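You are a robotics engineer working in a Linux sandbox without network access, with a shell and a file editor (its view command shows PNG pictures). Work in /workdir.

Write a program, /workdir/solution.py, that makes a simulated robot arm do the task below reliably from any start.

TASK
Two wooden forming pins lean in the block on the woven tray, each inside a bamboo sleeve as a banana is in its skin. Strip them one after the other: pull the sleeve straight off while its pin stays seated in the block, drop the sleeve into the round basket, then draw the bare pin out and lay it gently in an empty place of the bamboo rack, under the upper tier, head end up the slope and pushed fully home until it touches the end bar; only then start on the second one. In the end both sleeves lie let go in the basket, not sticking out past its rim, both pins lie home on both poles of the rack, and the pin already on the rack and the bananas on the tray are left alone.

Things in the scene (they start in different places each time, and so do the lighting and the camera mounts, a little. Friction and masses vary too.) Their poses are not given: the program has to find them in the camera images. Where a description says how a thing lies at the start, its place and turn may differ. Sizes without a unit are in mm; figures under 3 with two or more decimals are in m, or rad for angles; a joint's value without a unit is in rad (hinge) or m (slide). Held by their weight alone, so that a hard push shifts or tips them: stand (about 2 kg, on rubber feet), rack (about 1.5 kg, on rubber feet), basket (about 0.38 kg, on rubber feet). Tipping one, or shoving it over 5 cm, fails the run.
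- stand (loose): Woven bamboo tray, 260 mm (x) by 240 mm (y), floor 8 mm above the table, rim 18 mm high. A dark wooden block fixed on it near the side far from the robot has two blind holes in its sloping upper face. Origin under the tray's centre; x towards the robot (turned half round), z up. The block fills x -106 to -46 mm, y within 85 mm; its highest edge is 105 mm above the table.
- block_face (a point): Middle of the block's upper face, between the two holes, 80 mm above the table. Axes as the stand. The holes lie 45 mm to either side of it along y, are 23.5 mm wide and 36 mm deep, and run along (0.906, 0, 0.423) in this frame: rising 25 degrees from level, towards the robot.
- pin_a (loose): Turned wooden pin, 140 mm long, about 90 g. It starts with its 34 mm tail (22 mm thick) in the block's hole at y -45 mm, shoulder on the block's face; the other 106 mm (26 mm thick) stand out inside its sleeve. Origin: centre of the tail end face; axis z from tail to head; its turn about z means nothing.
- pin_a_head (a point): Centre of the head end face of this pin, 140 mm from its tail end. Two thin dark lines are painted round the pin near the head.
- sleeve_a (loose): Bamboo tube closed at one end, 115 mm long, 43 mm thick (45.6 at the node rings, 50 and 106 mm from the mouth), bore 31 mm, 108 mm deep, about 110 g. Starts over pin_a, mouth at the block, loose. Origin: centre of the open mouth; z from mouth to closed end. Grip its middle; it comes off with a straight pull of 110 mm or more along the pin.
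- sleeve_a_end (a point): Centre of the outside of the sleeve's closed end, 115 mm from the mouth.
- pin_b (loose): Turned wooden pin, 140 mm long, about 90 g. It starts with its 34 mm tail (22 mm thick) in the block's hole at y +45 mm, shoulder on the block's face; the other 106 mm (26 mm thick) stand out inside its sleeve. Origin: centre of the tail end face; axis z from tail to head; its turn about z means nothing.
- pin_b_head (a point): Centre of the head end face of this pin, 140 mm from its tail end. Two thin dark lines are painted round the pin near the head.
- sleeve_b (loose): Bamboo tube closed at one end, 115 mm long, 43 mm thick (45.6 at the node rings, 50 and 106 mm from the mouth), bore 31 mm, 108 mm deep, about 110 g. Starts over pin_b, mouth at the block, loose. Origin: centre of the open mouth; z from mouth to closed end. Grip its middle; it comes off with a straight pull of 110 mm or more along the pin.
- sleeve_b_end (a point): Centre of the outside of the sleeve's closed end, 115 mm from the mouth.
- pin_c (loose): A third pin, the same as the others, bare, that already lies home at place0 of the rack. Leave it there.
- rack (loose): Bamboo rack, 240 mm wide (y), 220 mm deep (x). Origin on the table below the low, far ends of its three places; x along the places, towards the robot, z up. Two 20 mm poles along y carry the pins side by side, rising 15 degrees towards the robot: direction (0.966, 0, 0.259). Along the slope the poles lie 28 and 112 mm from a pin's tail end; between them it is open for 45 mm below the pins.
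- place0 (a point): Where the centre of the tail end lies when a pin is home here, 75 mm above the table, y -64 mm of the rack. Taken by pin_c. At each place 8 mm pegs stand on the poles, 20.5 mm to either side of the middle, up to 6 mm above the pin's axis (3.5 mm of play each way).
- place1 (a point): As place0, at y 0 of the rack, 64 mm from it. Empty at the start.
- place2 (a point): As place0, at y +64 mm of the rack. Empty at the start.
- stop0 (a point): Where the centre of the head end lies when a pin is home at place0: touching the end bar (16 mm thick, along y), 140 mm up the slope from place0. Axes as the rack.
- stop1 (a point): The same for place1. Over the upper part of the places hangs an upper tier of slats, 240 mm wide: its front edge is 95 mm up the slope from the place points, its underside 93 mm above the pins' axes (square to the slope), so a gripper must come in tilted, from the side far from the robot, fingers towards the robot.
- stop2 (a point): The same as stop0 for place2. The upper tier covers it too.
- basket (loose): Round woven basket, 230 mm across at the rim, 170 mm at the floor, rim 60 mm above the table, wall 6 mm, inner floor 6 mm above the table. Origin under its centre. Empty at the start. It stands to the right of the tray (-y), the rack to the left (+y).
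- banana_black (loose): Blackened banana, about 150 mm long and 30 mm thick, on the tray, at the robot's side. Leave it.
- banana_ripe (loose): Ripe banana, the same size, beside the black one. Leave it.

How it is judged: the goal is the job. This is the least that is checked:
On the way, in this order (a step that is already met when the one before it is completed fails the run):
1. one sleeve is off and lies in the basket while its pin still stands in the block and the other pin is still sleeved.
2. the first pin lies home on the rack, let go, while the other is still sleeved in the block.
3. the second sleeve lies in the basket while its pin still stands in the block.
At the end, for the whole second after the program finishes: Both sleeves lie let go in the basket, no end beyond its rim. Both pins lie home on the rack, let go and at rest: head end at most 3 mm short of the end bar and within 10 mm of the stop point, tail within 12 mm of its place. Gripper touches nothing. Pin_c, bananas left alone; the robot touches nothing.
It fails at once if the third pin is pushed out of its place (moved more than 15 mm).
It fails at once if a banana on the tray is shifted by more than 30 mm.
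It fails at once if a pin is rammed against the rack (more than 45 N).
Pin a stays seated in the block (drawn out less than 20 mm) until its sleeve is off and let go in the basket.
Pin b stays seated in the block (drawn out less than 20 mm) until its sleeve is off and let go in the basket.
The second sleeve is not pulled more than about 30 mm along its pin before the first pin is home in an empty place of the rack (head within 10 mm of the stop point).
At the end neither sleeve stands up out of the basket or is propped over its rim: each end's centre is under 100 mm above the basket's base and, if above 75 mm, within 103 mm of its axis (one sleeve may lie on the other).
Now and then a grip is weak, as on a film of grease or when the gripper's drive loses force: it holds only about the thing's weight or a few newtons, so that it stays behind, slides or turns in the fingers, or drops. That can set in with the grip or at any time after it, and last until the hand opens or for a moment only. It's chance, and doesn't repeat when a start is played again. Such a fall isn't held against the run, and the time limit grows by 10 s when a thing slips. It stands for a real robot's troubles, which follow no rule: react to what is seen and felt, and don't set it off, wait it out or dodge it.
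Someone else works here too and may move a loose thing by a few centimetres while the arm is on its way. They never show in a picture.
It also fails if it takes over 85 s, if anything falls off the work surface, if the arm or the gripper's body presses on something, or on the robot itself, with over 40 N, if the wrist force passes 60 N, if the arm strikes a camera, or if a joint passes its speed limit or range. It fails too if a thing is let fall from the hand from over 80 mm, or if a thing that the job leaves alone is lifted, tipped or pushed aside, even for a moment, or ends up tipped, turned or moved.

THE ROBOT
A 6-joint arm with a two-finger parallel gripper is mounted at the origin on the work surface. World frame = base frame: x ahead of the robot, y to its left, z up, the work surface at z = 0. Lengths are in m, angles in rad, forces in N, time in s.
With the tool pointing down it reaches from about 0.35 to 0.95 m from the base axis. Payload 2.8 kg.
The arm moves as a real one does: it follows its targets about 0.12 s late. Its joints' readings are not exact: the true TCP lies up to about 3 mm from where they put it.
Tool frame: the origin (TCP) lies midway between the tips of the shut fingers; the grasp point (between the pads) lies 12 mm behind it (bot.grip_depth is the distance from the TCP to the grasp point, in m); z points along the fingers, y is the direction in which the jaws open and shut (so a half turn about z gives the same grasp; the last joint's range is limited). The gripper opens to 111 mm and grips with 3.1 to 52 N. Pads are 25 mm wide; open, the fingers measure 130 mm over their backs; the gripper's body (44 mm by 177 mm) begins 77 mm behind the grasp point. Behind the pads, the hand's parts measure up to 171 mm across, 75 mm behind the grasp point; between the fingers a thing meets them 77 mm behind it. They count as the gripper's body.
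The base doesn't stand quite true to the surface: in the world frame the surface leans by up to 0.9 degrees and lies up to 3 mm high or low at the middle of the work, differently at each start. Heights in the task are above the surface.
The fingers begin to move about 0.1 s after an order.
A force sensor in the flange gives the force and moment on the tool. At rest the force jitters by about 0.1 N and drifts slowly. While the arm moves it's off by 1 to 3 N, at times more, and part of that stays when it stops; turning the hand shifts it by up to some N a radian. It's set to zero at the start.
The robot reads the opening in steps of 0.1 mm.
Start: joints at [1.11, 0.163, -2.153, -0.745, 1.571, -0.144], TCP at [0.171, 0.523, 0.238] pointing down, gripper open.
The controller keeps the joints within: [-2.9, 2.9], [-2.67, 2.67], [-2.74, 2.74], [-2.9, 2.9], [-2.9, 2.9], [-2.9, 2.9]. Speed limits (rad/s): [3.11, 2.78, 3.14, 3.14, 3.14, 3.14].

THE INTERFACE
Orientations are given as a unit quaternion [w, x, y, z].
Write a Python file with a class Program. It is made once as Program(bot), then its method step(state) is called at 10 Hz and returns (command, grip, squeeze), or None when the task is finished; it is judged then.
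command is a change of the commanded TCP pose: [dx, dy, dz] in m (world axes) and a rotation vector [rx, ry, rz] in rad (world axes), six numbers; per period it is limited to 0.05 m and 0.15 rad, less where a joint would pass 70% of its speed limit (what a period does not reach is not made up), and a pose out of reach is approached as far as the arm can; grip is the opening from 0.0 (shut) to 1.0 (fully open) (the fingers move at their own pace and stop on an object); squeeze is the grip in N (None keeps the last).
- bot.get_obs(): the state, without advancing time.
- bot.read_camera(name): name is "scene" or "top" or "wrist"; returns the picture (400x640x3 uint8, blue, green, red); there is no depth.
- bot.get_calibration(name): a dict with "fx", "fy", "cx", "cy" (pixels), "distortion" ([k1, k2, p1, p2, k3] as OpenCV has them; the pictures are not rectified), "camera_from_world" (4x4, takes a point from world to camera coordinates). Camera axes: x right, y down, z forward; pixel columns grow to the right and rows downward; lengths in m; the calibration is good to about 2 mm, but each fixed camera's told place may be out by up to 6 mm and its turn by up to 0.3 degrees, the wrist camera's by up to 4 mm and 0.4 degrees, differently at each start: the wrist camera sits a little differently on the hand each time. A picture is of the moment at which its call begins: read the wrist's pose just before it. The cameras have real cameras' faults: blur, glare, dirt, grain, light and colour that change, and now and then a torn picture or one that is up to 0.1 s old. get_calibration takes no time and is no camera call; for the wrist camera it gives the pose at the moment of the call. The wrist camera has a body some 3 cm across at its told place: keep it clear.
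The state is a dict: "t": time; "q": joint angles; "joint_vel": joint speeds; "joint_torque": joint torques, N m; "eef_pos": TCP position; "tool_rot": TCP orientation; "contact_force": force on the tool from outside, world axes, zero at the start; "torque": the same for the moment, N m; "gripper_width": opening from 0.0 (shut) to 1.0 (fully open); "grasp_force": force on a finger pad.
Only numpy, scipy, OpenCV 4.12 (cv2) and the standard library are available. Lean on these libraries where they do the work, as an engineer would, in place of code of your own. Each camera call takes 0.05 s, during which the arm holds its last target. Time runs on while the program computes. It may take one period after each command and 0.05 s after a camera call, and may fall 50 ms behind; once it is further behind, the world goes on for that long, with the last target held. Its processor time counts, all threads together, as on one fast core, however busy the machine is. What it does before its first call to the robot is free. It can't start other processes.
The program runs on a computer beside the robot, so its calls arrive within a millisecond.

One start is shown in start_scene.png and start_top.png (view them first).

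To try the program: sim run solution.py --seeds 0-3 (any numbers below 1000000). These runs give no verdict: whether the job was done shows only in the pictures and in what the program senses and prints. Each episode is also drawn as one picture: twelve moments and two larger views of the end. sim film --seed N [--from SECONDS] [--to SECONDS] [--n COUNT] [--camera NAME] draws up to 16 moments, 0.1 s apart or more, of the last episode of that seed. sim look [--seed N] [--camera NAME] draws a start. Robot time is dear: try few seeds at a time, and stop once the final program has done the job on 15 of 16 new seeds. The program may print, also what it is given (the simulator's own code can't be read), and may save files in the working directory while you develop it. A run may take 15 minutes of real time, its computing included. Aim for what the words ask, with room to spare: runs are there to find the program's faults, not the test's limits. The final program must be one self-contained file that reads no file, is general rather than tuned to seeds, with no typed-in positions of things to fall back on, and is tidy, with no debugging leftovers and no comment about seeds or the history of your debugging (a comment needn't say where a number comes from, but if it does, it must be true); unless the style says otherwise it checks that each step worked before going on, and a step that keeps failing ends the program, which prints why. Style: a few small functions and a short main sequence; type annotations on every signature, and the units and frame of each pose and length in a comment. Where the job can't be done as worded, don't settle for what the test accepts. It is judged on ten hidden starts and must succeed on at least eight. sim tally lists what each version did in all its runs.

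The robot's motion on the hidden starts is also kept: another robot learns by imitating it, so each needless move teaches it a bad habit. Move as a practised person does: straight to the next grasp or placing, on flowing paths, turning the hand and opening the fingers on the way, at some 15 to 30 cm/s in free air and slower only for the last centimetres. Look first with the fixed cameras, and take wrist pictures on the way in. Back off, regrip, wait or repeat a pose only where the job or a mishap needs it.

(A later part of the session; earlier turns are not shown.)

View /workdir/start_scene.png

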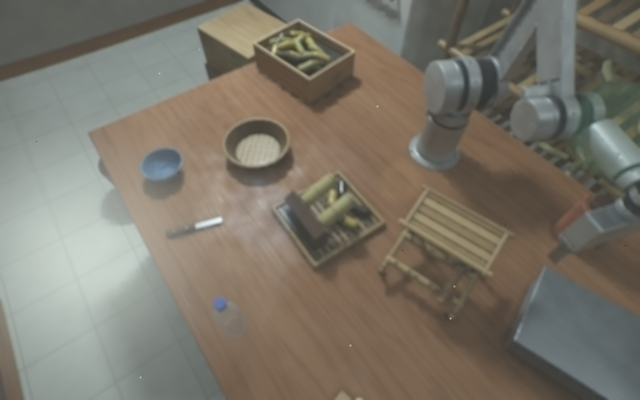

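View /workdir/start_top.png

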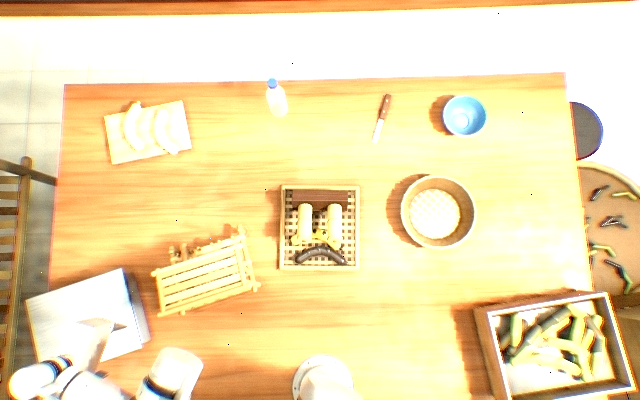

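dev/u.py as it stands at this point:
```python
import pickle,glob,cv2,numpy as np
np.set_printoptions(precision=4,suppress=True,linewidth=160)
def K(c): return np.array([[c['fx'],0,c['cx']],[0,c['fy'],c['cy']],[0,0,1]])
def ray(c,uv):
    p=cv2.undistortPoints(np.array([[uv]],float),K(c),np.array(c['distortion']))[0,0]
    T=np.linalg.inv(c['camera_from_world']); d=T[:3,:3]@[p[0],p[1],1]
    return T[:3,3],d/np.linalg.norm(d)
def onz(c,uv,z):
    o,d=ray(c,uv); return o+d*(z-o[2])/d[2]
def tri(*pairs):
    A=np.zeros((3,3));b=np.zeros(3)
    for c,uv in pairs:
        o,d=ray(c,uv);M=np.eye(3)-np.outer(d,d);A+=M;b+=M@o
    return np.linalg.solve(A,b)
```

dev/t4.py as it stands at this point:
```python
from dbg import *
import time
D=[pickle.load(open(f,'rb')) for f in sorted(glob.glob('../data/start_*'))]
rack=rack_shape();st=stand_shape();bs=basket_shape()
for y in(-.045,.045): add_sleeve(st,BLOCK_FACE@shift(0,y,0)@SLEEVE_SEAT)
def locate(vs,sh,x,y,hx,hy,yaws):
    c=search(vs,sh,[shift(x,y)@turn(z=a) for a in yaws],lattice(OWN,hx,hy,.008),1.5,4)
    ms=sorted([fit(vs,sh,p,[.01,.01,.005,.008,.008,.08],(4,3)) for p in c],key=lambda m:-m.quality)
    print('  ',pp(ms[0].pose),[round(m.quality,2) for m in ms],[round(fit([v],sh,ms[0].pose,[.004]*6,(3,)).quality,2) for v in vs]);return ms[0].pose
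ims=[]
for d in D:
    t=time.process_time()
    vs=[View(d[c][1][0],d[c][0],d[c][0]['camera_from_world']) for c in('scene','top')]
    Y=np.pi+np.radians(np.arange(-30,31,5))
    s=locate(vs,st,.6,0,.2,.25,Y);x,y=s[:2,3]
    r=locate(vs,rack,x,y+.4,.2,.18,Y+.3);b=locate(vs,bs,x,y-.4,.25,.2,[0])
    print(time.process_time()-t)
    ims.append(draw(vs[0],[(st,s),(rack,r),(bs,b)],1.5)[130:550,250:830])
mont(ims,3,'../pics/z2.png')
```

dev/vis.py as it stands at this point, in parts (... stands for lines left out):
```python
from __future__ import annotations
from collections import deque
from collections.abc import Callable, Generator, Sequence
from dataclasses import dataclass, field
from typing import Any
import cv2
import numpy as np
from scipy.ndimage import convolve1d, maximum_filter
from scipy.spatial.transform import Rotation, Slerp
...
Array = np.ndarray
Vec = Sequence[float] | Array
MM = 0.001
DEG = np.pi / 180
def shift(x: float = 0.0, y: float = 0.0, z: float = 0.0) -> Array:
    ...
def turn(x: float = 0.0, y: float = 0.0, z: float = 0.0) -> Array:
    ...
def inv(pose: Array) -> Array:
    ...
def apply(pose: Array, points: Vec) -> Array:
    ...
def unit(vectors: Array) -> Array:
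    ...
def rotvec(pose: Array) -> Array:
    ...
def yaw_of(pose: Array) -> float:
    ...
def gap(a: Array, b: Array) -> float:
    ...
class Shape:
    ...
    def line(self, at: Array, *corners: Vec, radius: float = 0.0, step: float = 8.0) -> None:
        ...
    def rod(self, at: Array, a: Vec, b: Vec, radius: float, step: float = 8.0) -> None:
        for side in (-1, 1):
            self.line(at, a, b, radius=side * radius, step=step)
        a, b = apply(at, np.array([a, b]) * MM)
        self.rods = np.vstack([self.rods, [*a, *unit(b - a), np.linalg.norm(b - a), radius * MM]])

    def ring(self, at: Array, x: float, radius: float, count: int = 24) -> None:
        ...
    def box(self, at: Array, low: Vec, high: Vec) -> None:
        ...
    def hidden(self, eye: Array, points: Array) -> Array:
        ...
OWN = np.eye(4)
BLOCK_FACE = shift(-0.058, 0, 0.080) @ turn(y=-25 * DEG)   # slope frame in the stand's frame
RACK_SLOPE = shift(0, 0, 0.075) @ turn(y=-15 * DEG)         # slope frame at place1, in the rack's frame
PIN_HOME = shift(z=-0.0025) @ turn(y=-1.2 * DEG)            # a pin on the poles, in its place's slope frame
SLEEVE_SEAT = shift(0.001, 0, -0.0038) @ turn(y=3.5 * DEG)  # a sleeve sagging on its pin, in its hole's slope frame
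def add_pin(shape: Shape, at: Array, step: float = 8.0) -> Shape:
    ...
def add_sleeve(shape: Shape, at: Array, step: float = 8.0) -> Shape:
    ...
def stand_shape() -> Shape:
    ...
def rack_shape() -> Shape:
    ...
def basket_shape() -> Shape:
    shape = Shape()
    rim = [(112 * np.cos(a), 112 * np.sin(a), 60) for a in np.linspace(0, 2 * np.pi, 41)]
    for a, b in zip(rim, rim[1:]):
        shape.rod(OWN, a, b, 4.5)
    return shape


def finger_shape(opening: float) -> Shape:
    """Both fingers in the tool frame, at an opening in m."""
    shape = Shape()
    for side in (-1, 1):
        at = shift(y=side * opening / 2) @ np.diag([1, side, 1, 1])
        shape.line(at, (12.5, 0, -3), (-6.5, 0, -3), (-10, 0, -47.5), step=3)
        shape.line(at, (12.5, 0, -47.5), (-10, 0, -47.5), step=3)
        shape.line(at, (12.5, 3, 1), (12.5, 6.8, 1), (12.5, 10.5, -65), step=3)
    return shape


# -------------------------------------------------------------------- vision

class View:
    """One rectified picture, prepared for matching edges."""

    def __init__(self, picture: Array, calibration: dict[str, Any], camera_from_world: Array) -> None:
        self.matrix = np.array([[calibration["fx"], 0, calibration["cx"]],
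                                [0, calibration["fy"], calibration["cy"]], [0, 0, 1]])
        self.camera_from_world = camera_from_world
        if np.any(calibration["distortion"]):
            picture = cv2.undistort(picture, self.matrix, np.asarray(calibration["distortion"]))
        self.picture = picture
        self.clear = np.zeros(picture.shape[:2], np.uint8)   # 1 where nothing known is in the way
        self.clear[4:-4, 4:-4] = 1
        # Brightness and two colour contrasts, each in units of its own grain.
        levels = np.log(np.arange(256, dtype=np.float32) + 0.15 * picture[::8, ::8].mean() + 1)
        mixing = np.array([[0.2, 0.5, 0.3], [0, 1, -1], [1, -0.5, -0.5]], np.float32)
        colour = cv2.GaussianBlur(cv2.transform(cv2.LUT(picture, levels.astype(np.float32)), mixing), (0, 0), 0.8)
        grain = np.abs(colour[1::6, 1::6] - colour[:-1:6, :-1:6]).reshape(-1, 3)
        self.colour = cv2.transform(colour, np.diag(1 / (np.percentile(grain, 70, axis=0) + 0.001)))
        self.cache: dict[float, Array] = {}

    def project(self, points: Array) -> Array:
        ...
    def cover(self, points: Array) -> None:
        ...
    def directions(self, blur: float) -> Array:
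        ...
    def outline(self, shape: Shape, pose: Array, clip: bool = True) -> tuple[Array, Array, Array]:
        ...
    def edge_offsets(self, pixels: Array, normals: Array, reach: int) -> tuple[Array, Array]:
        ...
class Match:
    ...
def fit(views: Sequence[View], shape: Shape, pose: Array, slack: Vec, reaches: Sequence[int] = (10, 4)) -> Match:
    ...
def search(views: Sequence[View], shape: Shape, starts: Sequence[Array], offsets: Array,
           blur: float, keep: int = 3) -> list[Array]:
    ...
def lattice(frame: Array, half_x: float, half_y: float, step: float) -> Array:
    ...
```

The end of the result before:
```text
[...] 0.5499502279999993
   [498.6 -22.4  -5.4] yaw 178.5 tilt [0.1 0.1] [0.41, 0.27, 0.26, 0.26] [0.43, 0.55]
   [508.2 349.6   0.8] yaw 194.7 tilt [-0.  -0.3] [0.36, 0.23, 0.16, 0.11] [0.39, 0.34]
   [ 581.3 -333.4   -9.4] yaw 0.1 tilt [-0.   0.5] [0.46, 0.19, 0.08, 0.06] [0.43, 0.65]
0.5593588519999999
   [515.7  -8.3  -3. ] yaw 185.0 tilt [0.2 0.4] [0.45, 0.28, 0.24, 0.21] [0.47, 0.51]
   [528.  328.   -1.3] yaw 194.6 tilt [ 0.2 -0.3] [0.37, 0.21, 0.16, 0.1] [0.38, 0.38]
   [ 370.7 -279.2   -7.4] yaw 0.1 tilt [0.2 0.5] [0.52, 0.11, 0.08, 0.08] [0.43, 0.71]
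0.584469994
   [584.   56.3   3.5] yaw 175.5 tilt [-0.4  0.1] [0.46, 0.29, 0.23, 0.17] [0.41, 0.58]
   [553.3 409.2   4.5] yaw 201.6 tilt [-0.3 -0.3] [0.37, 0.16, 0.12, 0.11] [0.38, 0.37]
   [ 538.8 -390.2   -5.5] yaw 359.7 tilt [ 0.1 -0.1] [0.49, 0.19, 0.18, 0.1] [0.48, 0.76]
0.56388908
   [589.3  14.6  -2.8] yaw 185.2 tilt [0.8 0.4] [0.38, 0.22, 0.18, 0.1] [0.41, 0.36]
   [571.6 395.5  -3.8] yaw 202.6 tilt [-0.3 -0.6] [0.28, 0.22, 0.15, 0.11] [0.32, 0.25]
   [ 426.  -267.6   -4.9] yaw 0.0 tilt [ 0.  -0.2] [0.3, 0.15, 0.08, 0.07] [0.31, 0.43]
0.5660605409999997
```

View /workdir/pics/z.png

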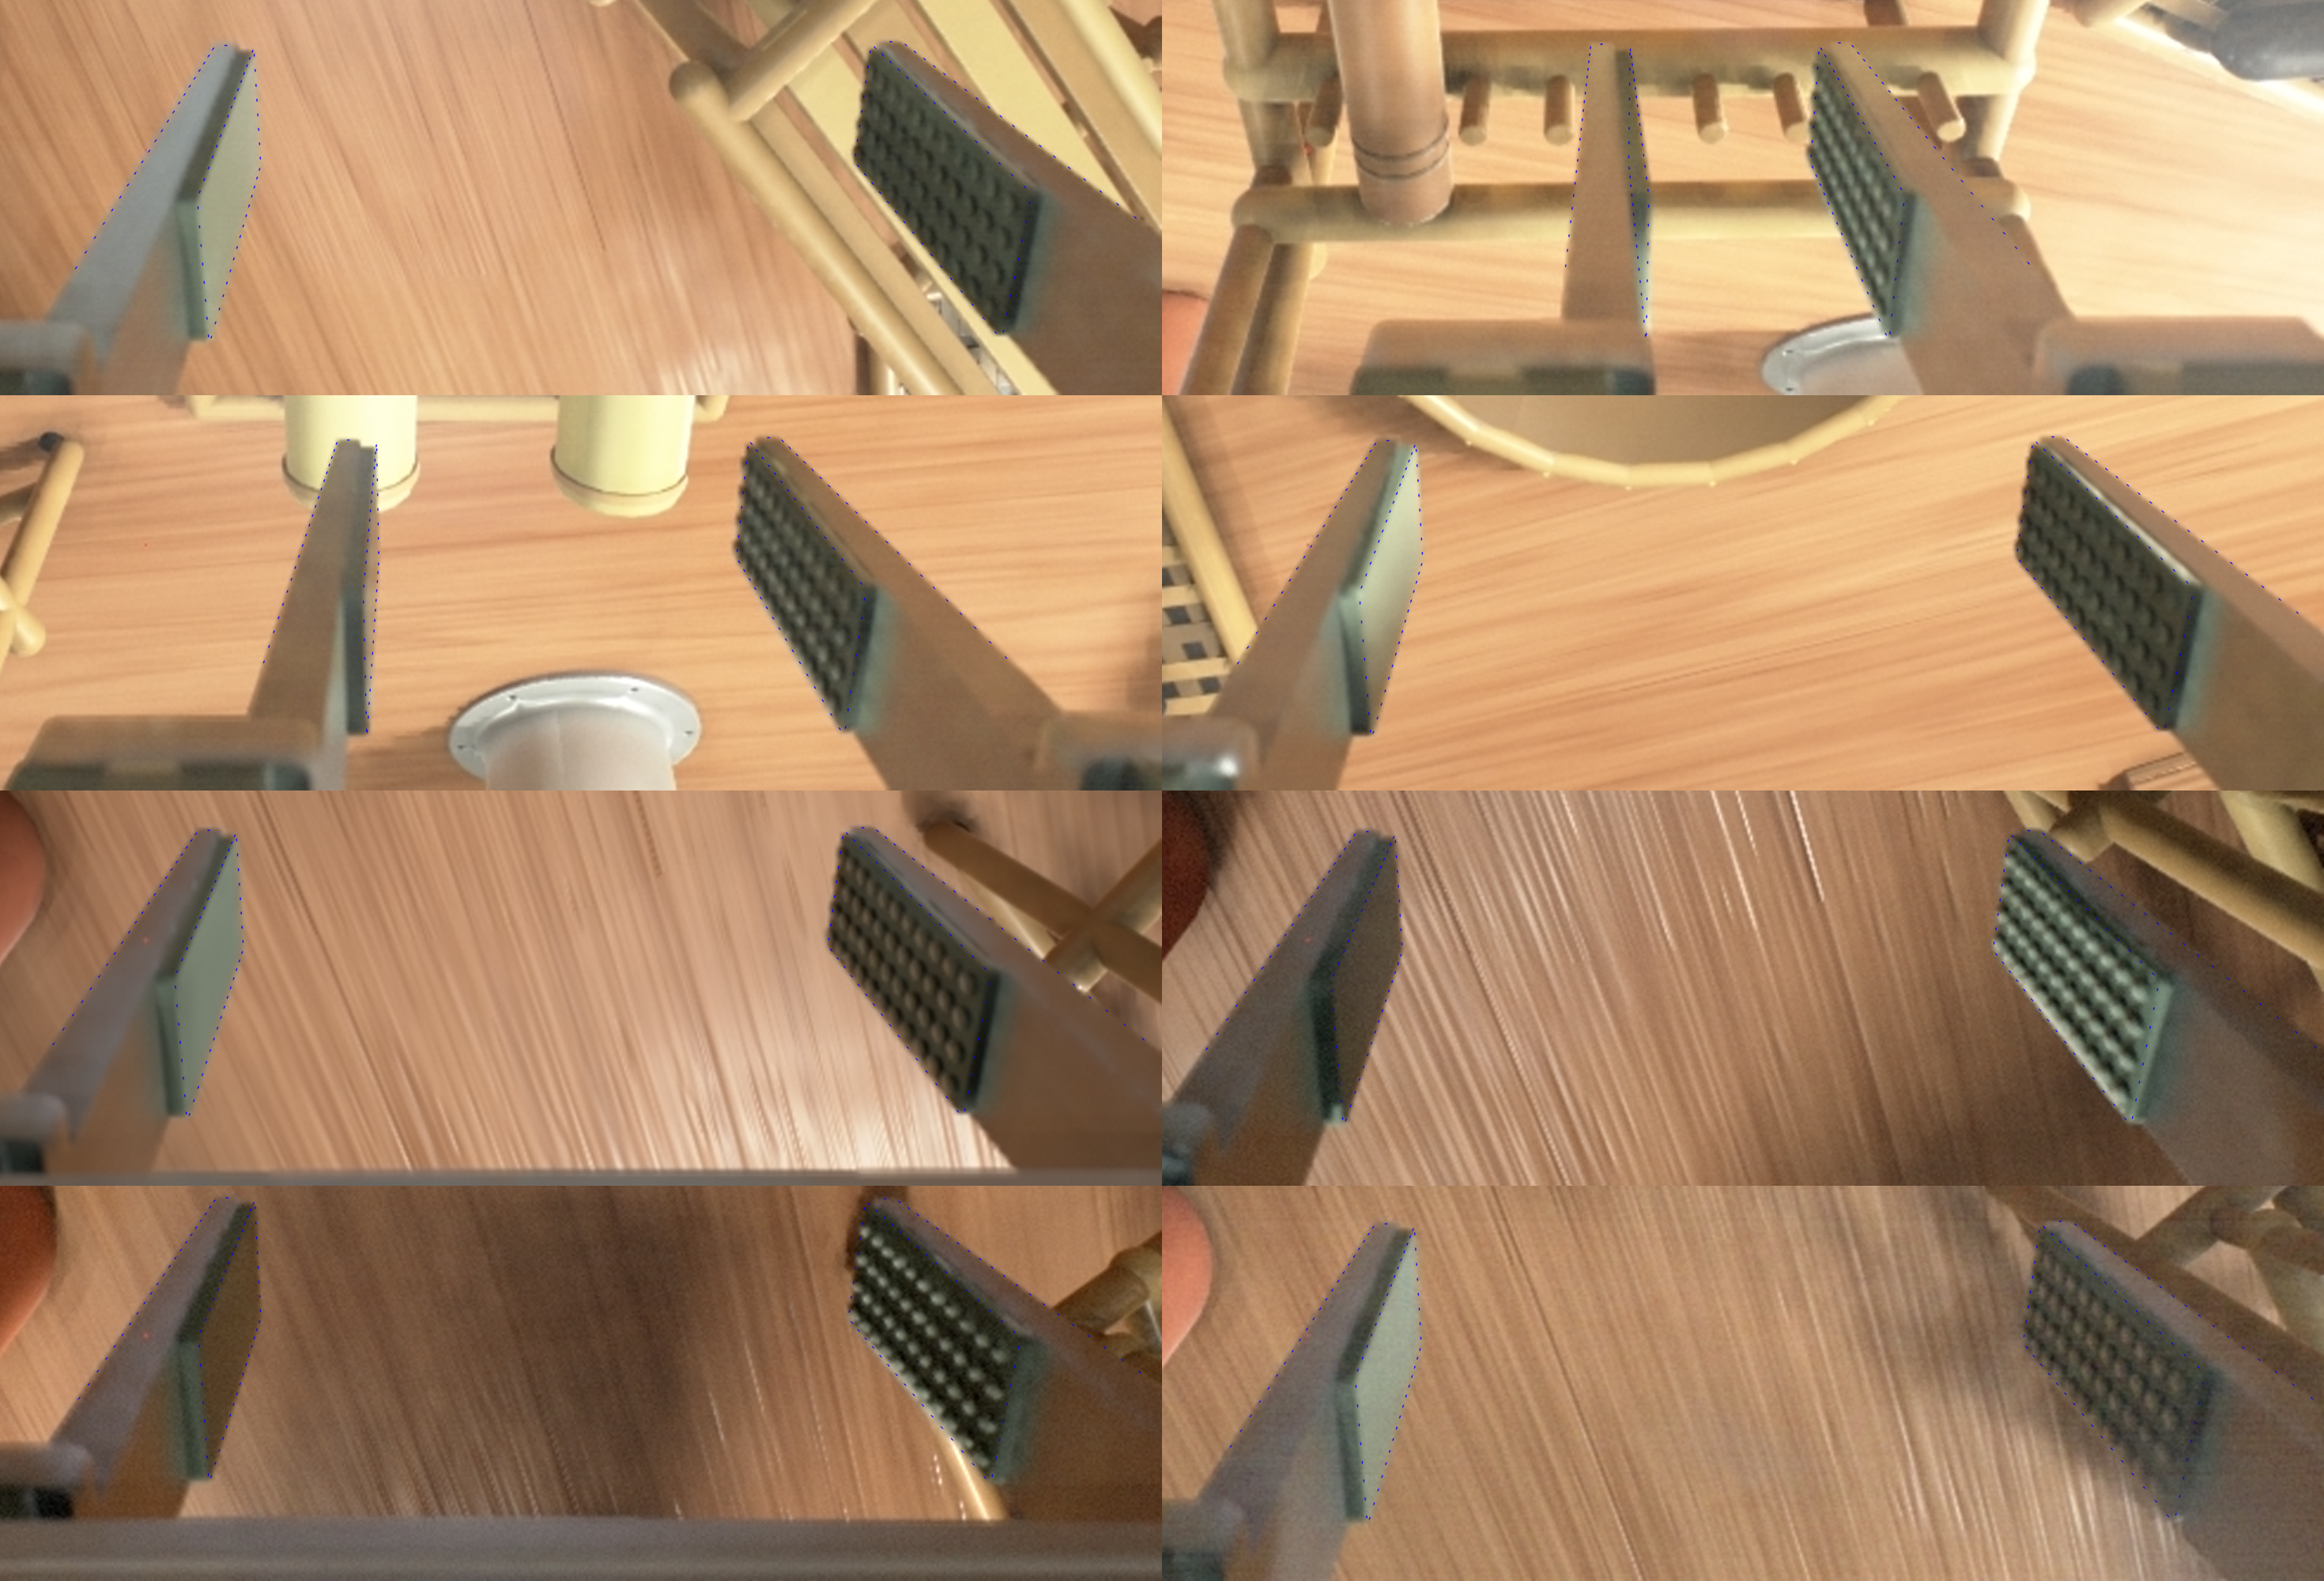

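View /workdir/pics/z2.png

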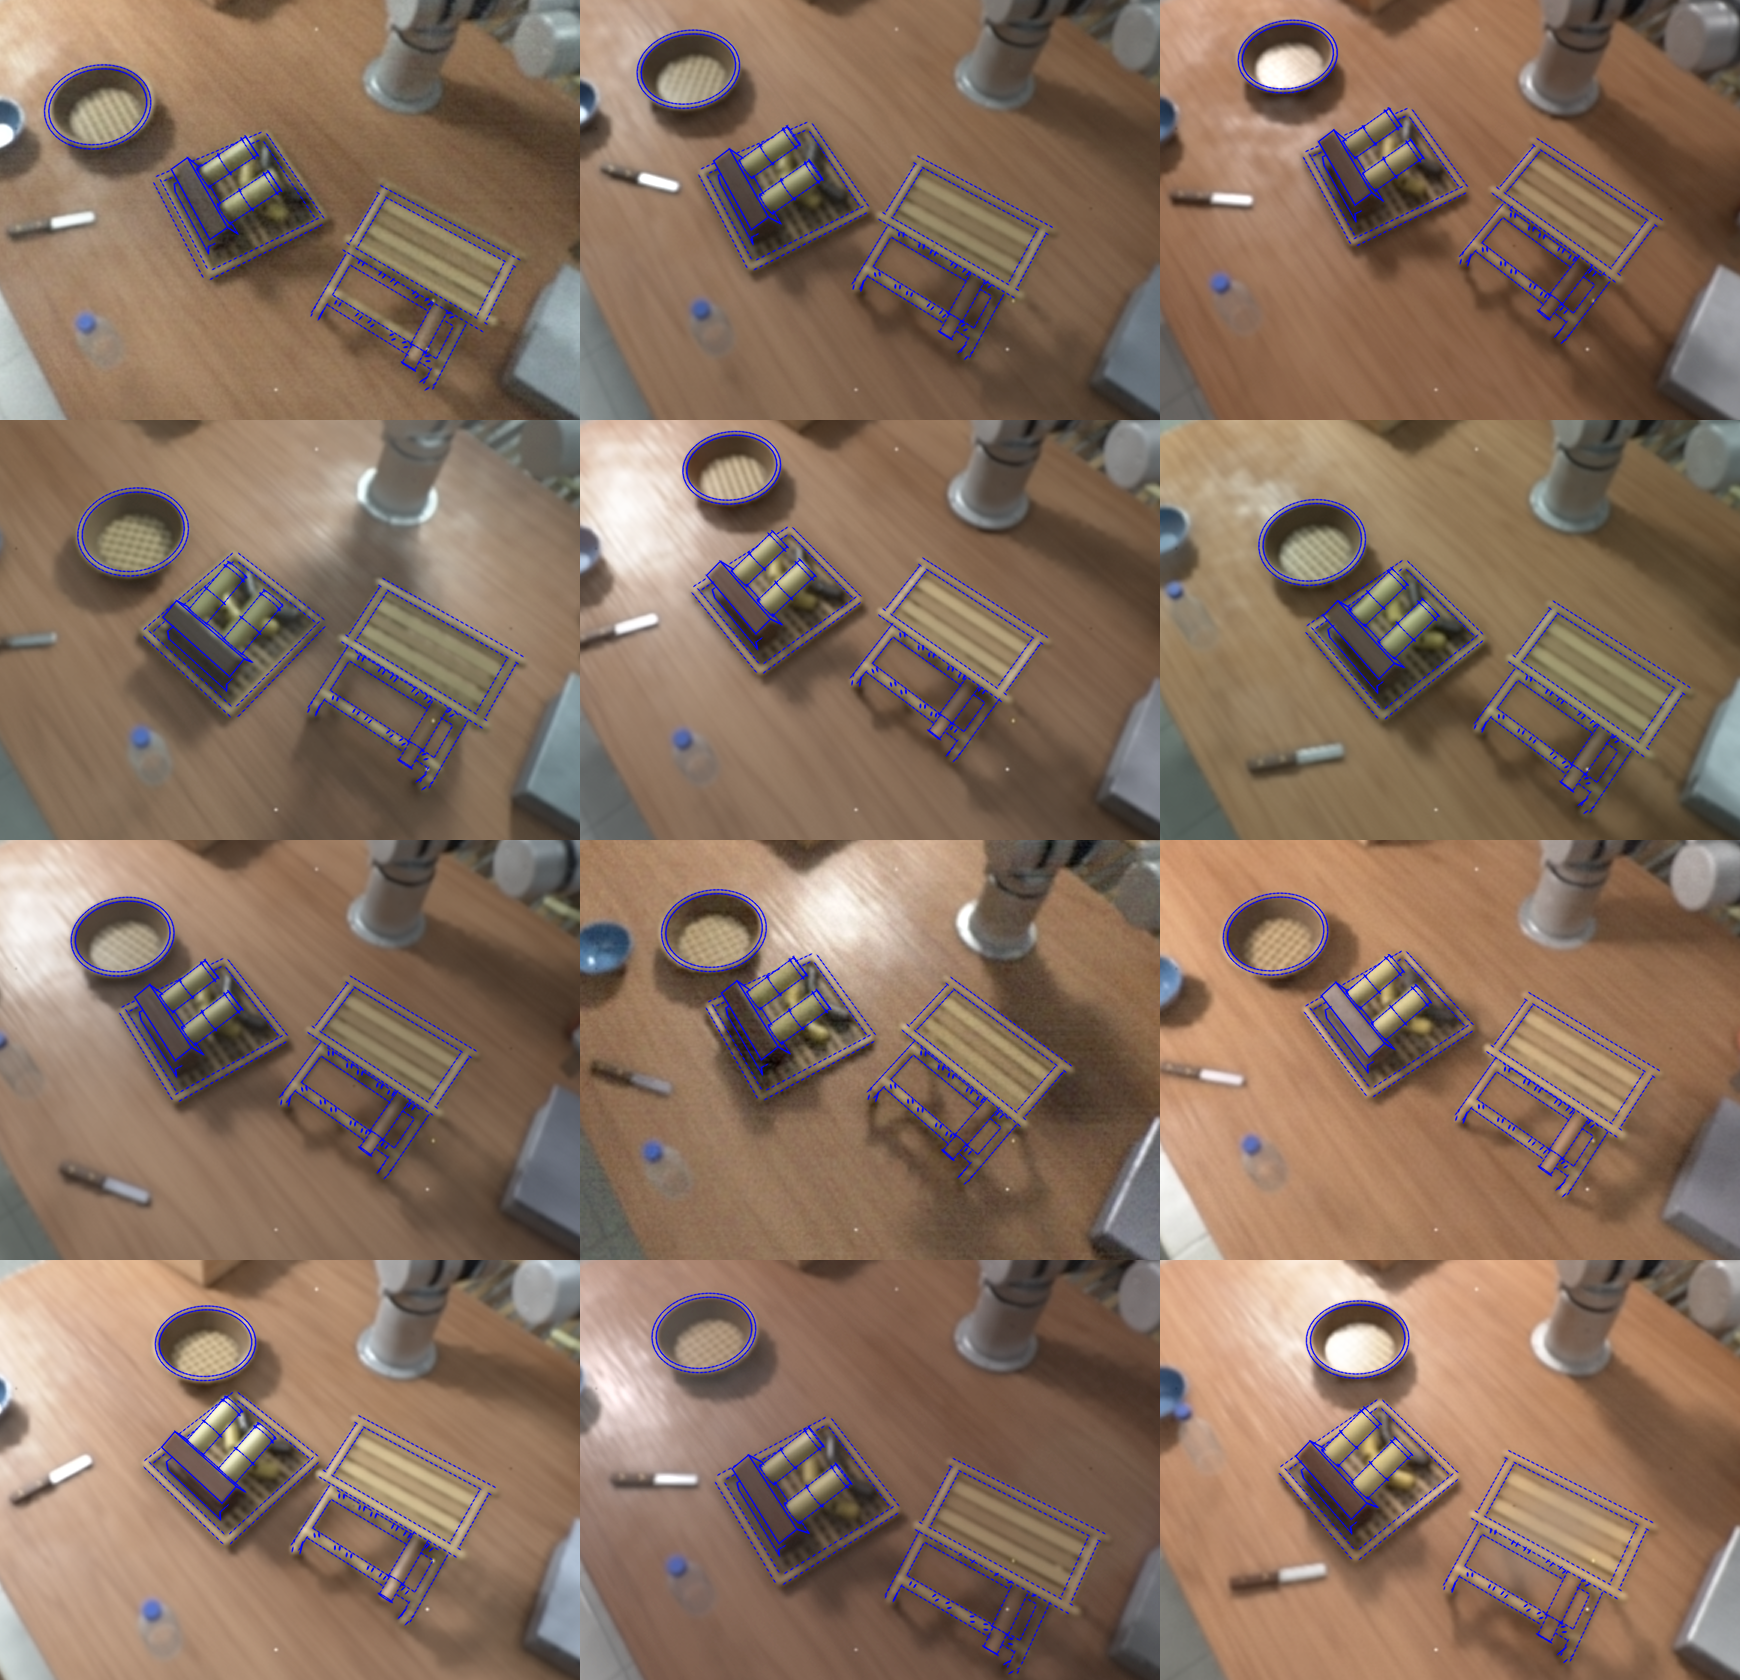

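```bash
cd /workdir/dev; python3 - <<'E'
from u import *
D=[pickle.load(open(f,'rb')) for f in sorted(glob.glob('../data/start_*'))]
for i,t,s in[(0,(266,78),(224,301)),(3,(258,111),(260,297)),(1,(263,86),(247,292)),(9,(249,98),(268,321))]:
    d=D[i];print(tri((d['top'][0],t),(d['scene'][0],s)))
s=open('vis.py').read()
s=s.replace("(112 * np.cos(a), 112 * np.sin(a), 60)","(114 * np.cos(a), 114 * np.sin(a), 56)")
a=s.index('    for side in (-1, 1):\n        at = shift(y=side * opening');b=s.index('# -------------------------------------------------------------------- vision')
s=s[:a]+'''    for side, face in ((-1, -0.2), (1, 1.1)):
        at = shift(y=side * opening / 2) @ np.diag([1, side, 1, 1])
        shape.line(at, (12, face, 0), (-12, face, 0), (-12, face, -48), (12, face, -48), (12, face, 0), step=3)
        shape.line(at, (12.5, 3, 0.5), (12.5, 6.9, 0.5), (12.5, 10.8, -65), step=3)
    return shape


'''+s[b:]
open('vis.py','w').write(s)
E
cat > act.py <<'E'


# ------------------------------------------------------------------ tracking

Command = tuple[Array, float, float]
Steps = Generator[Command, None, Any]

ON_TABLE = (0.02, 0.02, 0.005, 0.008, 0.008, 0.1)   # slack of a thing standing on the table, m and rad


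class Mishap(Exception):
    """A step did not work, and may be tried again."""


class Failure(Exception):
    """The job cannot go on."""


@dataclass
class Estimate:
    """A pose that follows its latest sightings and ignores a stray one."""
    pose: Array
    seen: deque[Array] = field(default_factory=lambda: deque(maxlen=3))

    def add(self, pose: Array) -> None:
        self.seen.append(pose)
        self.pose = min(reversed(self.seen), key=lambda a: sum(gap(a, b) for b in self.seen))

    def reset(self, pose: Array) -> None:
        self.pose = pose
        self.seen.clear()


def best_fit(views: Sequence[View], shape: Shape, guesses: Sequence[Array], slack: Vec,
             reaches: Sequence[int]) -> Match:
    """The best of the fits from several guesses; the first guess wins a near tie."""
    apart = [guess for i, guess in enumerate(guesses) if i == 0 or gap(guess, guesses[0]) > 0.006]
    matches = [fit(views, shape, guess, slack, reaches) for guess in apart]
    scores = [m.quality * m.count / (m.count + 30) for m in matches]
    scores[0] *= 1.1
    return matches[int(np.argmax(scores))]


def locate(views: Sequence[View], shape: Shape, name: str, middle: Vec, half: Vec, yaws: Vec) -> Array:
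    """World pose of a thing standing within `half` (x, y, m) of `middle` (world, m), from the fixed cameras."""
    starts = [shift(*middle[:2]) @ turn(z=yaw) for yaw in yaws]
    guesses = search(views, shape, starts, lattice(OWN, *half, 0.008), blur=1.5, keep=3)
    match = best_fit(views, shape, guesses, (0.01, 0.01, 0.003, 0.005, 0.005, 0.08), (4, 3))
    if match.quality < 0.12:
        raise Failure(f"the {name} is not to be seen")
    return match.pose


def track(view: View, shape: Shape, estimate: Estimate, turns: Vec = (-10, -5, 0, 5, 10)) -> bool:
    """Update a standing thing's world pose from a wrist picture, also if it has been moved a few cm."""
    if len(view.outline(shape, estimate.pose)[0]) < 60:
        return False
    starts = [estimate.pose @ turn(z=angle * DEG) for angle in turns]
    guesses = search([view], shape, starts, lattice(estimate.pose, 0.06, 0.06, 0.005), blur=4, keep=1)
    level = shift(*estimate.pose[:3, 3]) @ turn(z=yaw_of(estimate.pose))
    match = best_fit([view], shape, [level, *guesses], ON_TABLE, (14, 7, 4))
    trace("track", view, shape, match)
    if match.quality < 0.22 or match.count < 60:
        return False
    estimate.add(match.pose)
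    return True


def trace(*args: Any) -> None:
    pass


# -------------------------------------------------------------------- motion

PERIOD = 0.1          # s
FULL_OPENING = 0.111  # m
SQUEEZE = 30.0        # N
FAST, BRISK, SLOW = 0.30, 0.15, 0.06   # m/s
TURN_RATE = 0.7       # rad/s


@dataclass
class Waypoint:
    pose: Array           # of the TCP, world frame
    speed: float = FAST   # on the way to it, m/s
    follow: float = 1.0   # 1 if it moves with the goal when the goal is seen to be elsewhere


def blend(a: Array, b: Array, share: float) -> Array:
    """The pose a share of the way from a to b."""
    pose = a @ turn(*share * rotvec(inv(a) @ b))
    pose[:3, 3] = a[:3, 3] + share * (b[:3, 3] - a[:3, 3])
    return pose


def timed_path(start: Array, waypoints: Sequence[Waypoint]) -> list[tuple[Array, float]]:
    """TCP pose (world) and `follow` for each period, with corners and changes of speed rounded."""
    poses = np.array([start, *(w.pose for w in waypoints)])
    spans = [max(np.linalg.norm(b[:3, 3] - a[:3, 3]) / w.speed, np.linalg.norm(rotvec(inv(a) @ b)) / TURN_RATE, 1e-3)
             for a, b, w in zip(poses, poses[1:], waypoints)]
    times = np.cumsum([0, *spans])
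    ticks = np.clip(np.arange(-1, np.ceil(times[-1] / PERIOD) + 3) * PERIOD, 0, times[-1])
    quats = Slerp(times, Rotation.from_matrix(poses[:, :3, :3]))(ticks).as_quat()
    quats[1:] *= np.cumprod(np.sign((quats[1:] * quats[:-1]).sum(1)))[:, None]
    columns = [*poses[:, :3, 3].T, [0, *(w.follow for w in waypoints)]]
    rows = np.c_[np.transpose([np.interp(ticks, times, column) for column in columns]), quats]
    rows = convolve1d(rows, np.array([2, 3, 4, 3, 2]) / 14, axis=0, mode="nearest")
    return [(shift(*row[:3]) @ turn(*Rotation.from_quat(row[4:]).as_rotvec()), row[3]) for row in rows]


class Robot:
    """The arm, its gripper and its cameras."""

    def __init__(self, bot: Any) -> None:
        self.bot = bot
        self.state: dict[str, Any] = bot.get_obs()
        self.target = self.tcp       # commanded TCP pose, world frame
        self.opening = FULL_OPENING  # commanded, m
        self.mounts: list[Array] = []   # where the fingers seem to be in the wrist pictures: tool frame, m

    @property
    def tcp(self) -> Array:
        """Measured TCP pose, world frame."""
        rotation = Rotation.from_quat(self.state["tool_rot"], scalar_first=True)
        return shift(*self.state["eef_pos"]) @ turn(*rotation.as_rotvec())

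    @property
    def width(self) -> float:
        """Measured opening, m."""
        return self.state["gripper_width"] * FULL_OPENING

    @property
    def force(self) -> Array:
        """Force on the tool, world axes, N."""
        return np.array(self.state["contact_force"])

    def command(self, pose: Array) -> Command:
        """One period's order to go to a TCP pose (world)."""
        change = np.r_[pose[:3, 3] - self.target[:3, 3], rotvec(pose[:3, :3] @ self.target[:3, :3].T)]
        self.target = pose
        return change, self.opening / FULL_OPENING, SQUEEZE

    def set_fingers(self, opening: float) -> Steps:
        """Open or shut (m) and wait until the fingers have stopped."""
        self.opening = opening
        for tick in range(15):
            before = self.width
            yield self.command(self.target)
            if abs(self.width - opening) < 0.002 or tick >= 2 and abs(self.width - before) < 0.0005:
                return

    def fixed_views(self) -> list[View]:
        shots = [(self.bot.read_camera(name), self.bot.get_calibration(name)) for name in ("scene", "top")]
        return [View(picture, told, np.asarray(told["camera_from_world"])) for picture, told in shots]

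    def snap(self) -> tuple[dict[str, Any], Array, float, Array]:
        """Calibration, TCP pose (world) and opening (m) of this moment, and the wrist picture."""
        self.state = self.bot.get_obs()
        return self.bot.get_calibration("wrist"), self.tcp, self.width, self.bot.read_camera("wrist")

    def wrist_view(self, told: dict[str, Any], tcp: Array, width: float, picture: Array) -> View:
        """A snap made ready: the camera's mount corrected by where the fingers appear, the fingers masked."""
        camera_from_tool = np.asarray(told["camera_from_world"]) @ tcp
        view = View(picture, told, camera_from_tool)
        if len(self.mounts) < 7 and abs(width - self.opening) < 0.001:
            fingers = finger_shape(width)
            guesses = search([view], fingers, [OWN], lattice(OWN, 0.006, 0.006, 0.001), blur=1.5, keep=1)
            match = fit([view], fingers, guesses[0], [0.003] * 3 + [0.0005] * 3, (5, 3))
            trace("fingers", view, fingers, match)
            self.mounts.append(match.pose[:3, 3])
        view.camera_from_world = camera_from_tool @ shift(*np.median(self.mounts, axis=0)) @ inv(tcp)
        view.tcp = tcp
        view.clear[-45:] = 0
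        for side in (-1, 1):
            view.cover(apply(tcp, [(x, side * (width / 2 + y * MM), z * MM) for x in (-0.014, 0.014)
                                   for y, z in ((-1.5, 2), (9, 2), (-1.5, -90), (15, -90))]))
        return view

    def travel(self, waypoints: Sequence[Waypoint], goal: Callable[[], Array] | None = None,
               watch: Callable[[View], Any] | None = None, check: Callable[[], None] | None = None) -> Steps:
        """Fly through the waypoints. `watch` is given wrist pictures and `check` runs each period;
        the path's end is bent towards `goal()` (TCP, world) as that changes."""
        path = timed_path(self.target, waypoints)
        planned = aim = waypoints[-1].pose
        shot, index = None, 0
        while index < len(path):
            if shot:
                watch(self.wrist_view(*shot))
                shot = None
            elif watch and index < len(path) - 1:
                shot = self.snap()
            if check:
                check()
            pose, follow = path[index]
            behind = gap(aim, goal()) if goal else 0.0
            if behind:
                aim = blend(aim, goal(), min(0.5, 0.012 / behind))
            yield self.command(blend(pose, aim @ inv(planned) @ pose, follow))
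            if behind < 0.002 + 0.25 * gap(pose, planned):
                index += 1


# ------------------------------------------------------------------- the job

@dataclass
class Kind:
    """What sleeves or pins have in common. Lengths in m along the thing's axis."""
    name: str
    add: Callable[..., Shape]
    length: float
    radius: float
    seat: Array    # its pose at the start, in its hole's slope frame
    grasp: Array   # the TCP in its own frame
    pull: float    # how far it must travel to come free

    def __post_init__(self) -> None:
        self.shape = self.add(Shape(), OWN, 4.0)


def grasp_at(along: float, lean: float, depth: float = 0.014) -> Array:
    """TCP pose in a rod's frame: `along` its axis (m), fingers leaning towards its far end (rad)."""
    return shift(along) @ turn(y=np.pi - lean) @ shift(z=depth)


SLEEVE = Kind("sleeve", add_sleeve, 0.115, 0.0215, SLEEVE_SEAT, grasp_at(0.066, 0), 0.128)
PIN = Kind("pin", add_pin, 0.140, 0.013, turn(y=2.5 * DEG) @ shift(-0.034, 0, -0.0007), grasp_at(0.073, 15 * DEG), 0.05)


class Job:
    def __init__(self, robot: Robot) -> None:
        self.robot = robot
        self.sleeved = [-0.045, 0.045]
        self.rack_model, self.basket_model = rack_shape(), basket_shape()
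        self.leave: list[Waypoint] = []

    def stand_model(self, sleeves: Sequence[float]) -> Shape:
        shape = stand_shape()
        for y in sleeves:
            add_sleeve(shape, BLOCK_FACE @ shift(y=y) @ SLEEVE_SEAT)
        return shape

    def survey(self) -> None:
        views = self.robot.fixed_views()
        shot = self.robot.snap()
        facing = np.pi + np.arange(-25, 26, 5) * DEG
        self.stand = Estimate(locate(views, self.stand_model(self.sleeved), "stand", (0.6, 0), (0.2, 0.22), facing))
        x, y = self.stand.pose[:2, 3]
        self.rack = Estimate(locate(views, self.rack_model, "rack", (x, y + 0.38), (0.16, 0.16), facing + 0.3))
        self.basket = Estimate(locate(views, self.basket_model, "basket", (x, y - 0.38), (0.28, 0.2), [0]))
        self.robot.wrist_view(*shot)

    def route(self, start: Array, end: Array) -> list[Waypoint]:
        """Waypoints from one TCP pose to another (world), arching over whatever stands between."""
        things = ((self.stand, self.stand_model(self.sleeved)), (self.rack, self.rack_model), (self.basket, self.basket_model))
        points = np.vstack([apply(e.pose, shape.edges[:, :3]) for e, shape in things])
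        shares = np.linspace(0, 1, 21)
        line = start[:3, 3] + np.outer(shares, end[:3, 3] - start[:3, 3])
        near = np.linalg.norm(line[:, None, :2] - points[:, :2], axis=2) < 0.08
        heights = np.maximum(line[:, 2], (near * (points[:, 2] + 0.06)).max(1))
        heights[[0, -1]] = line[[0, -1], 2]
        waypoints, i = [], 0
        while i < 20:
            i += 1 + int(np.argmax((heights[i + 1:] - heights[i]) / (shares[i + 1:] - shares[i]) + 1e-6 * shares[i + 1:]))
            waypoints.append(Waypoint(shift(z=heights[i] - line[i, 2]) @ blend(start, end, shares[i]), FAST, shares[i]))
        return waypoints

    def go(self, waypoints: list[Waypoint], **hooks: Any) -> Steps:
        leave, self.leave = self.leave, []
        start = leave[-1].pose if leave else self.robot.target
        yield from self.robot.travel([*leave, *self.route(start, waypoints[0].pose), *waypoints[1:]], **hooks)

    def pick(self, kind: Kind, y: float) -> Steps:
        robot = self.robot
        hole = BLOCK_FACE @ shift(y=y)
        model = self.stand_model(self.sleeved)
        seat = Estimate(kind.seat)
        self.stand.seen.clear()

        def goal() -> Array:
            return self.stand.pose @ hole @ seat.pose @ kind.grasp

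        def watch(view: View) -> None:
            if self.after:
                self.after(view)
            if gap(view.tcp, goal()) < 0.3:
                robot.opening = 2 * kind.radius + 0.032
                if track(view, model, self.stand):
                    base = self.stand.seen[-1] @ hole
                    view.cover(apply(self.stand.seen[-1] @ BLOCK_FACE, [(x, y, z) for x in (-.04, 0) for y in (-.085, .085) for z in (-.028, .028)]))
                    match = fit([view], kind.shape, base @ kind.seat, (0.005, 0.001, 0.001, 1e-4, 0.015, 0.02), (8, 4))
                    trace("seat", view, kind.shape, match, inv(base) @ match.pose)
                    if match.quality > 0.2 and match.count > 30:
                        seat.add(inv(base) @ match.pose)

        yield from self.go([Waypoint(shift(z=0.10) @ goal() @ shift(z=-0.01)), Waypoint(goal() @ shift(z=-0.035), BRISK),
                            Waypoint(goal(), SLOW)], goal=goal, watch=watch)
        trace("close")
        yield from robot.set_fingers(0.0)
        self.held = Estimate(inv(robot.tcp) @ self.stand.pose @ hole @ seat.pose)
        self.held.pose[1, 3] = 0
        self.kind = kind
        if kind is SLEEVE:
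            self.sleeved.remove(y)
        slope = (self.stand.pose @ hole @ turn(y=2.5 * DEG if kind is SLEEVE else 0))[:3, :3]
        lift = 0.003 if kind is SLEEVE else 0.0005
        self.leave = [Waypoint(shift(*slope @ [x, 0, lift]) @ robot.target, v, 0)
                      for x, v in ((0.01, SLOW), (kind.pull, BRISK if kind is SLEEVE else 0.1))]

    def watch_held(self, view: View) -> None:
        kind = self.kind
        match = fit([view], kind.shape, view.tcp @ self.held.pose, (0.01, 0.001, 0.004, 1e-4, 0.08, 0.005), (12, 6, 3))
        trace("held", view, kind.shape, match, inv(view.tcp) @ match.pose @ kind.grasp)
        if match.quality > 0.2:
            self.held.add(inv(view.tcp) @ match.pose)
        r = kind.radius + 0.002
        view.cover(apply(view.tcp @ self.held.pose, [(x, r * np.cos(a), r * np.sin(a)) for x in (-0.002, kind.length) for a in np.arange(8) * np.pi / 4]))

    def check_held(self) -> None:
        if abs(self.robot.width - 2 * self.kind.radius) > 0.006:
            raise Mishap(f"the {self.kind.name} is not in the fingers")

    def drop_sleeve(self, side: float) -> Steps:
        robot = self.robot
        heading = turn(z=(yaw_of(self.stand.pose) % (2 * np.pi) + np.pi + np.arctan2(*self.basket.pose[1::-1, 3])) / 2)
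        self.basket.seen.clear()

        def goal() -> Array:
            return shift(*self.basket.pose[:3, 3]) @ heading @ shift(-0.0575, side * 0.033, 0.038) @ inv(self.held.pose)

        def watch(view: View) -> None:
            self.watch_held(view)
            if gap(view.tcp, goal()) < 0.25:
                track(view, self.basket_model, self.basket, [0])

        yield from self.go([Waypoint(shift(z=0.10) @ goal()), Waypoint(shift(z=0.02) @ goal(), BRISK), Waypoint(goal(), SLOW)],
                           goal=goal, watch=watch, check=self.check_held)
        trace("release")
        yield from robot.set_fingers(0.056)
        self.leave = [Waypoint(shift(z=0.08) @ robot.target, 0.2, 0)]

    def lay_pin(self, y: float) -> Steps:
        robot = self.robot
        self.rack.seen.clear()

        def at(x: float, dy: float, z: float) -> Array:
            return self.rack.pose @ RACK_SLOPE @ shift(x, y + dy, z) @ PIN_HOME @ inv(self.held.pose)

        def goal() -> Array:
            return at(-0.005, 0, 0.003)

        def watch(view: View) -> None:
            self.watch_held(view)
            if gap(view.tcp, goal()) < 0.25:
                track(view, self.rack_model, self.rack)

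        yield from self.go([Waypoint(at(-0.085, 0.17 - y, 0.095)), Waypoint(at(-0.07, 0.02, 0.07), 0.22), Waypoint(at(-0.025, 0, 0.035), 0.12),
                            Waypoint(at(-0.01, 0, 0.02), SLOW), Waypoint(goal(), 0.04)],
                           goal=goal, watch=watch, check=self.check_held)
        axes = (self.rack.pose @ RACK_SLOPE)[:3, :3]
        yield robot.command(robot.target)
        zero = robot.force
        home = False
        for _ in range(40):
            f = (robot.force - zero) @ axes
            trace("feel", f, (inv(at(0, 0, 0) @ self.held.pose) @ robot.tcp @ self.held.pose)[:3, 3] * 1000, (inv(at(0, 0, 0) @ self.held.pose) @ robot.target @ self.held.pose)[:3, 3] * 1000)
            home |= f[0] < -2
            if home and f[2] > 3:
                break
            step = np.clip([(3 + f[0]) * 0.0004, f[1] * 0.0002, (f[2] - (4 if home else 0)) * 0.0003], -0.0012, 0.0012)
            yield robot.command(shift(*axes @ step) @ robot.target)
        trace("release")
        yield from robot.set_fingers(0.042)
        self.leave = [Waypoint(shift(*axes @ [-0.015, 0, 0.04]) @ robot.target, BRISK, 0), Waypoint(shift(*axes @ [-0.08, 0.02, 0.09]) @ robot.target, FAST, 0)]
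        place = RACK_SLOPE @ shift(y=y)

        def after(view: View) -> None:
            if gap(view.tcp, goal()) < 0.15 and track(view, self.rack_model, self.rack):
                base = self.rack.seen[-1] @ place @ PIN_HOME
                match = fit([view], PIN.shape, base, (0.01, 0.003, 0.001, 1e-4, 0.01, 0.03), (10, 4))
                trace("laid", view, PIN.shape, match, inv(base) @ match.pose)
        self.after = after

    def run(self) -> Steps:
        self.survey()
        self.after = None
        for y, side, place in ((-0.045, 1, 0.0), (0.045, -1, 0.064)):
            yield from self.pick(SLEEVE, y)
            self.after = None
            yield from self.drop_sleeve(side)
            yield from self.pick(PIN, y)
            yield from self.lay_pin(place)
        yield from self.robot.travel(self.leave, watch=self.after)


class Program:
    def __init__(self, bot: Any) -> None:
        self.robot = Robot(bot)
        self.job = Job(self.robot)
        self.steps = self.job.run()

    def step(self, state: dict[str, Any]) -> Command | None:
        self.robot.state = state
        try:
            return next(self.steps, None)
        except (Failure, Mishap) as failure:
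            print(f"Stopped: {failure}")
            return None
E
sed -i 's/        self.cache: dict\[float, Array\] = {}/&\n        self.tcp = OWN/; s/^        cv2.fillConvexPoly(self.clear.*/&\n        self.cache.clear()/' vis.py
cat > wrap.py <<'E'

# ---- dev wrapper
import pickle as _pk, os as _os, time as _tm
_L={'st':[],'ev':[],'pics':[]}
_now=[0.]
def _pp(p): return f'{(p[:3,3]*1000).round(1)} r{np.degrees(rotvec(p)).round(1)}'
def trace(name,*a):
    if a and isinstance(a[0],View):
        v,sh,m=a[:3]
        _L['ev'].append((_now[0],name,len(_L['pics'])-1,dict(cam=v.camera_from_world,edges=sh.edges,rods=sh.rods,boxes=sh.boxes,pose=m.pose,q=m.quality,n=m.count,rel=a[3] if len(a)>3 else None)))
    else: _L['ev'].append((_now[0],name,None,a))
class _Bot:
    def __init__(s,b): s.b=b
    def __getattr__(s,k): return getattr(s.b,k)
    def read_camera(s,n):
        st=s.b.get_obs();c=s.b.get_calibration(n);im=s.b.read_camera(n);_L['pics'].append((n,st,c,im));return im
_P=Program
class Program(_P):
    def __init__(s,bot): super().__init__(_Bot(bot))
    def step(s,st):
        _now[0]=st['t'];t=_tm.process_time()
        try: r=super().step(st)
        except Exception:
            import traceback;traceback.print_exc();print(traceback.format_exc());r=None
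        if r is not None: r=_inject(s,st,r)
        _L['st'].append(dict(st,target=s.robot.target,cpu=_tm.process_time()-t,opening=s.robot.opening))
        if r is None or st['t']>100:
            r=None
            f=f'/workdir/data/run_{int(_tm.time())%100000}_{_os.getpid()}.pkl';_pk.dump(_L,open(f,'wb'));print('log',f,'t',round(st['t'],1))
        return r
def _inject(s,st,r): return r
E
cat vis.py act.py wrap.py > run.py; cd ..; time sim run dev/run.py --seeds 0
```

```text
[0.8852 0.1385 0.2017]
[0.8079 0.1747 0.1769]
[0.8518 0.159  0.1759]
[0.8322 0.1964 0.171 ]
seed 0: stopped at 39.13 s: the program stopped with an error, or used up its computing time (39.13 s, 0.48 s of it while the program computed)
  peaks (forces smoothed over 0.04 s; joint_speed as a share of its limit): {'wrist_N': 19.16, 'joint_speed': 0.39}
  printed:
    Traceback (most recent call last):
      File "/workdir/dev/run.py", line 762, in step
        f=f'/workdir/data/run_{int(_tm.time())%100000}_{_os.getpid()}.pkl';_pk.dump(_L,open(f,'wb'));print('log',f,'t',round(st['t'],1))
                                                                           ~~~~~~~~^^^^^^^^^^^^^^^^^
    OSError: [Errno 27] File too large
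    Stopped: the pin is not in the fingers
seed 0 drawn, picture: /workdir/pics/film_14_0.png
1 run

real	3m57.584s
user	0m0.051s
sys	0m0.018s
```

View /workdir/pics/film_14_0.png

```bash
cd /workdir; ls -la data/run*; df -h . | tail -1
```

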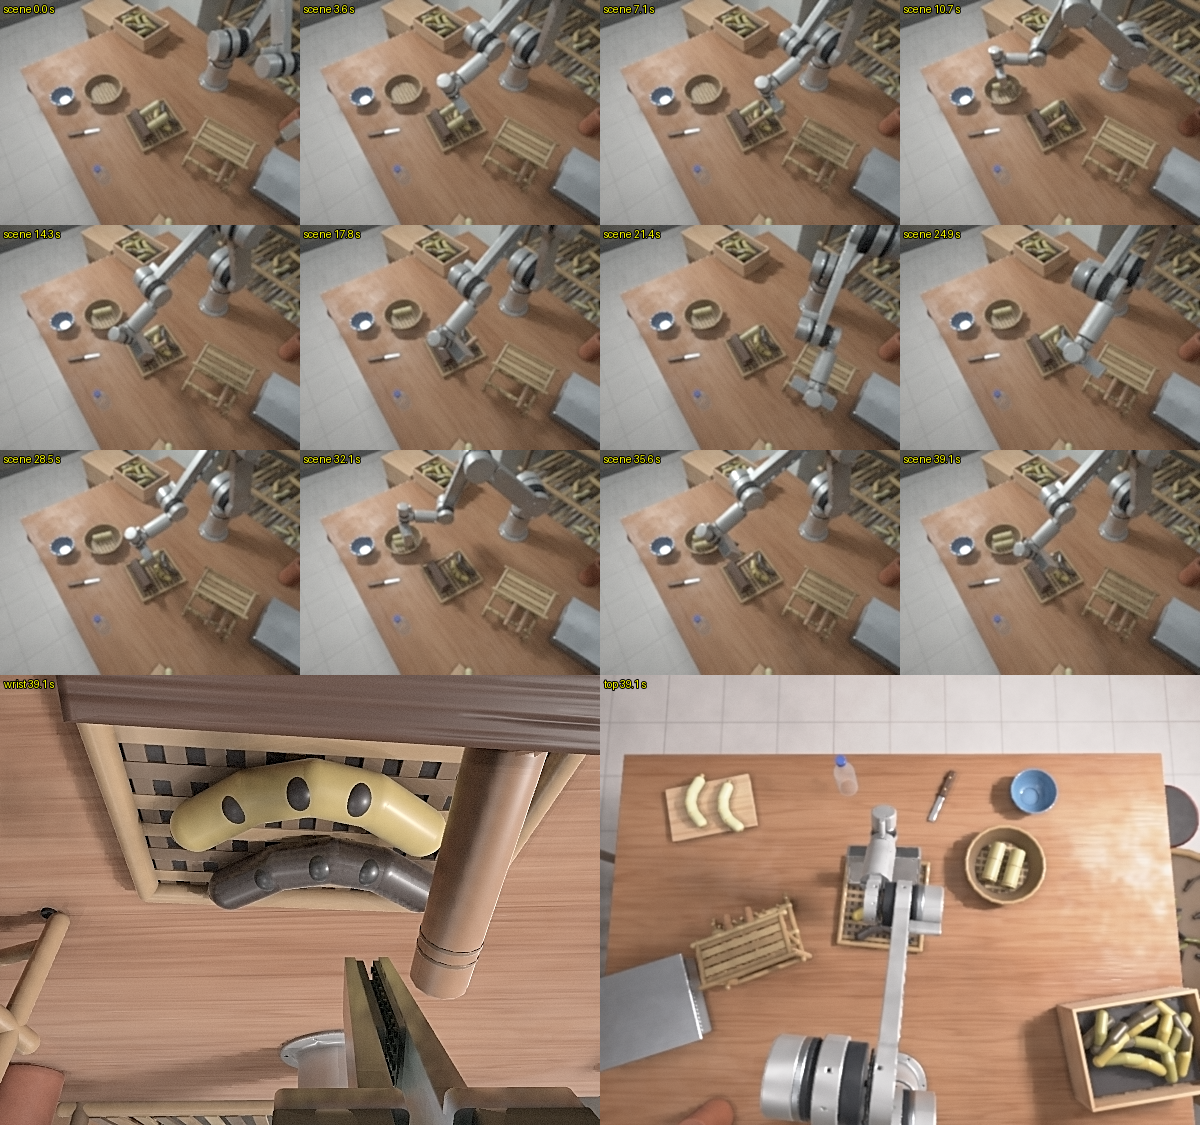

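```text
-rw-r--r-- 1 agent agent 67108864 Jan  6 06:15 data/run_16111_6760.pkl
/dev/vda        252G  1.9G   80G   3% /
```

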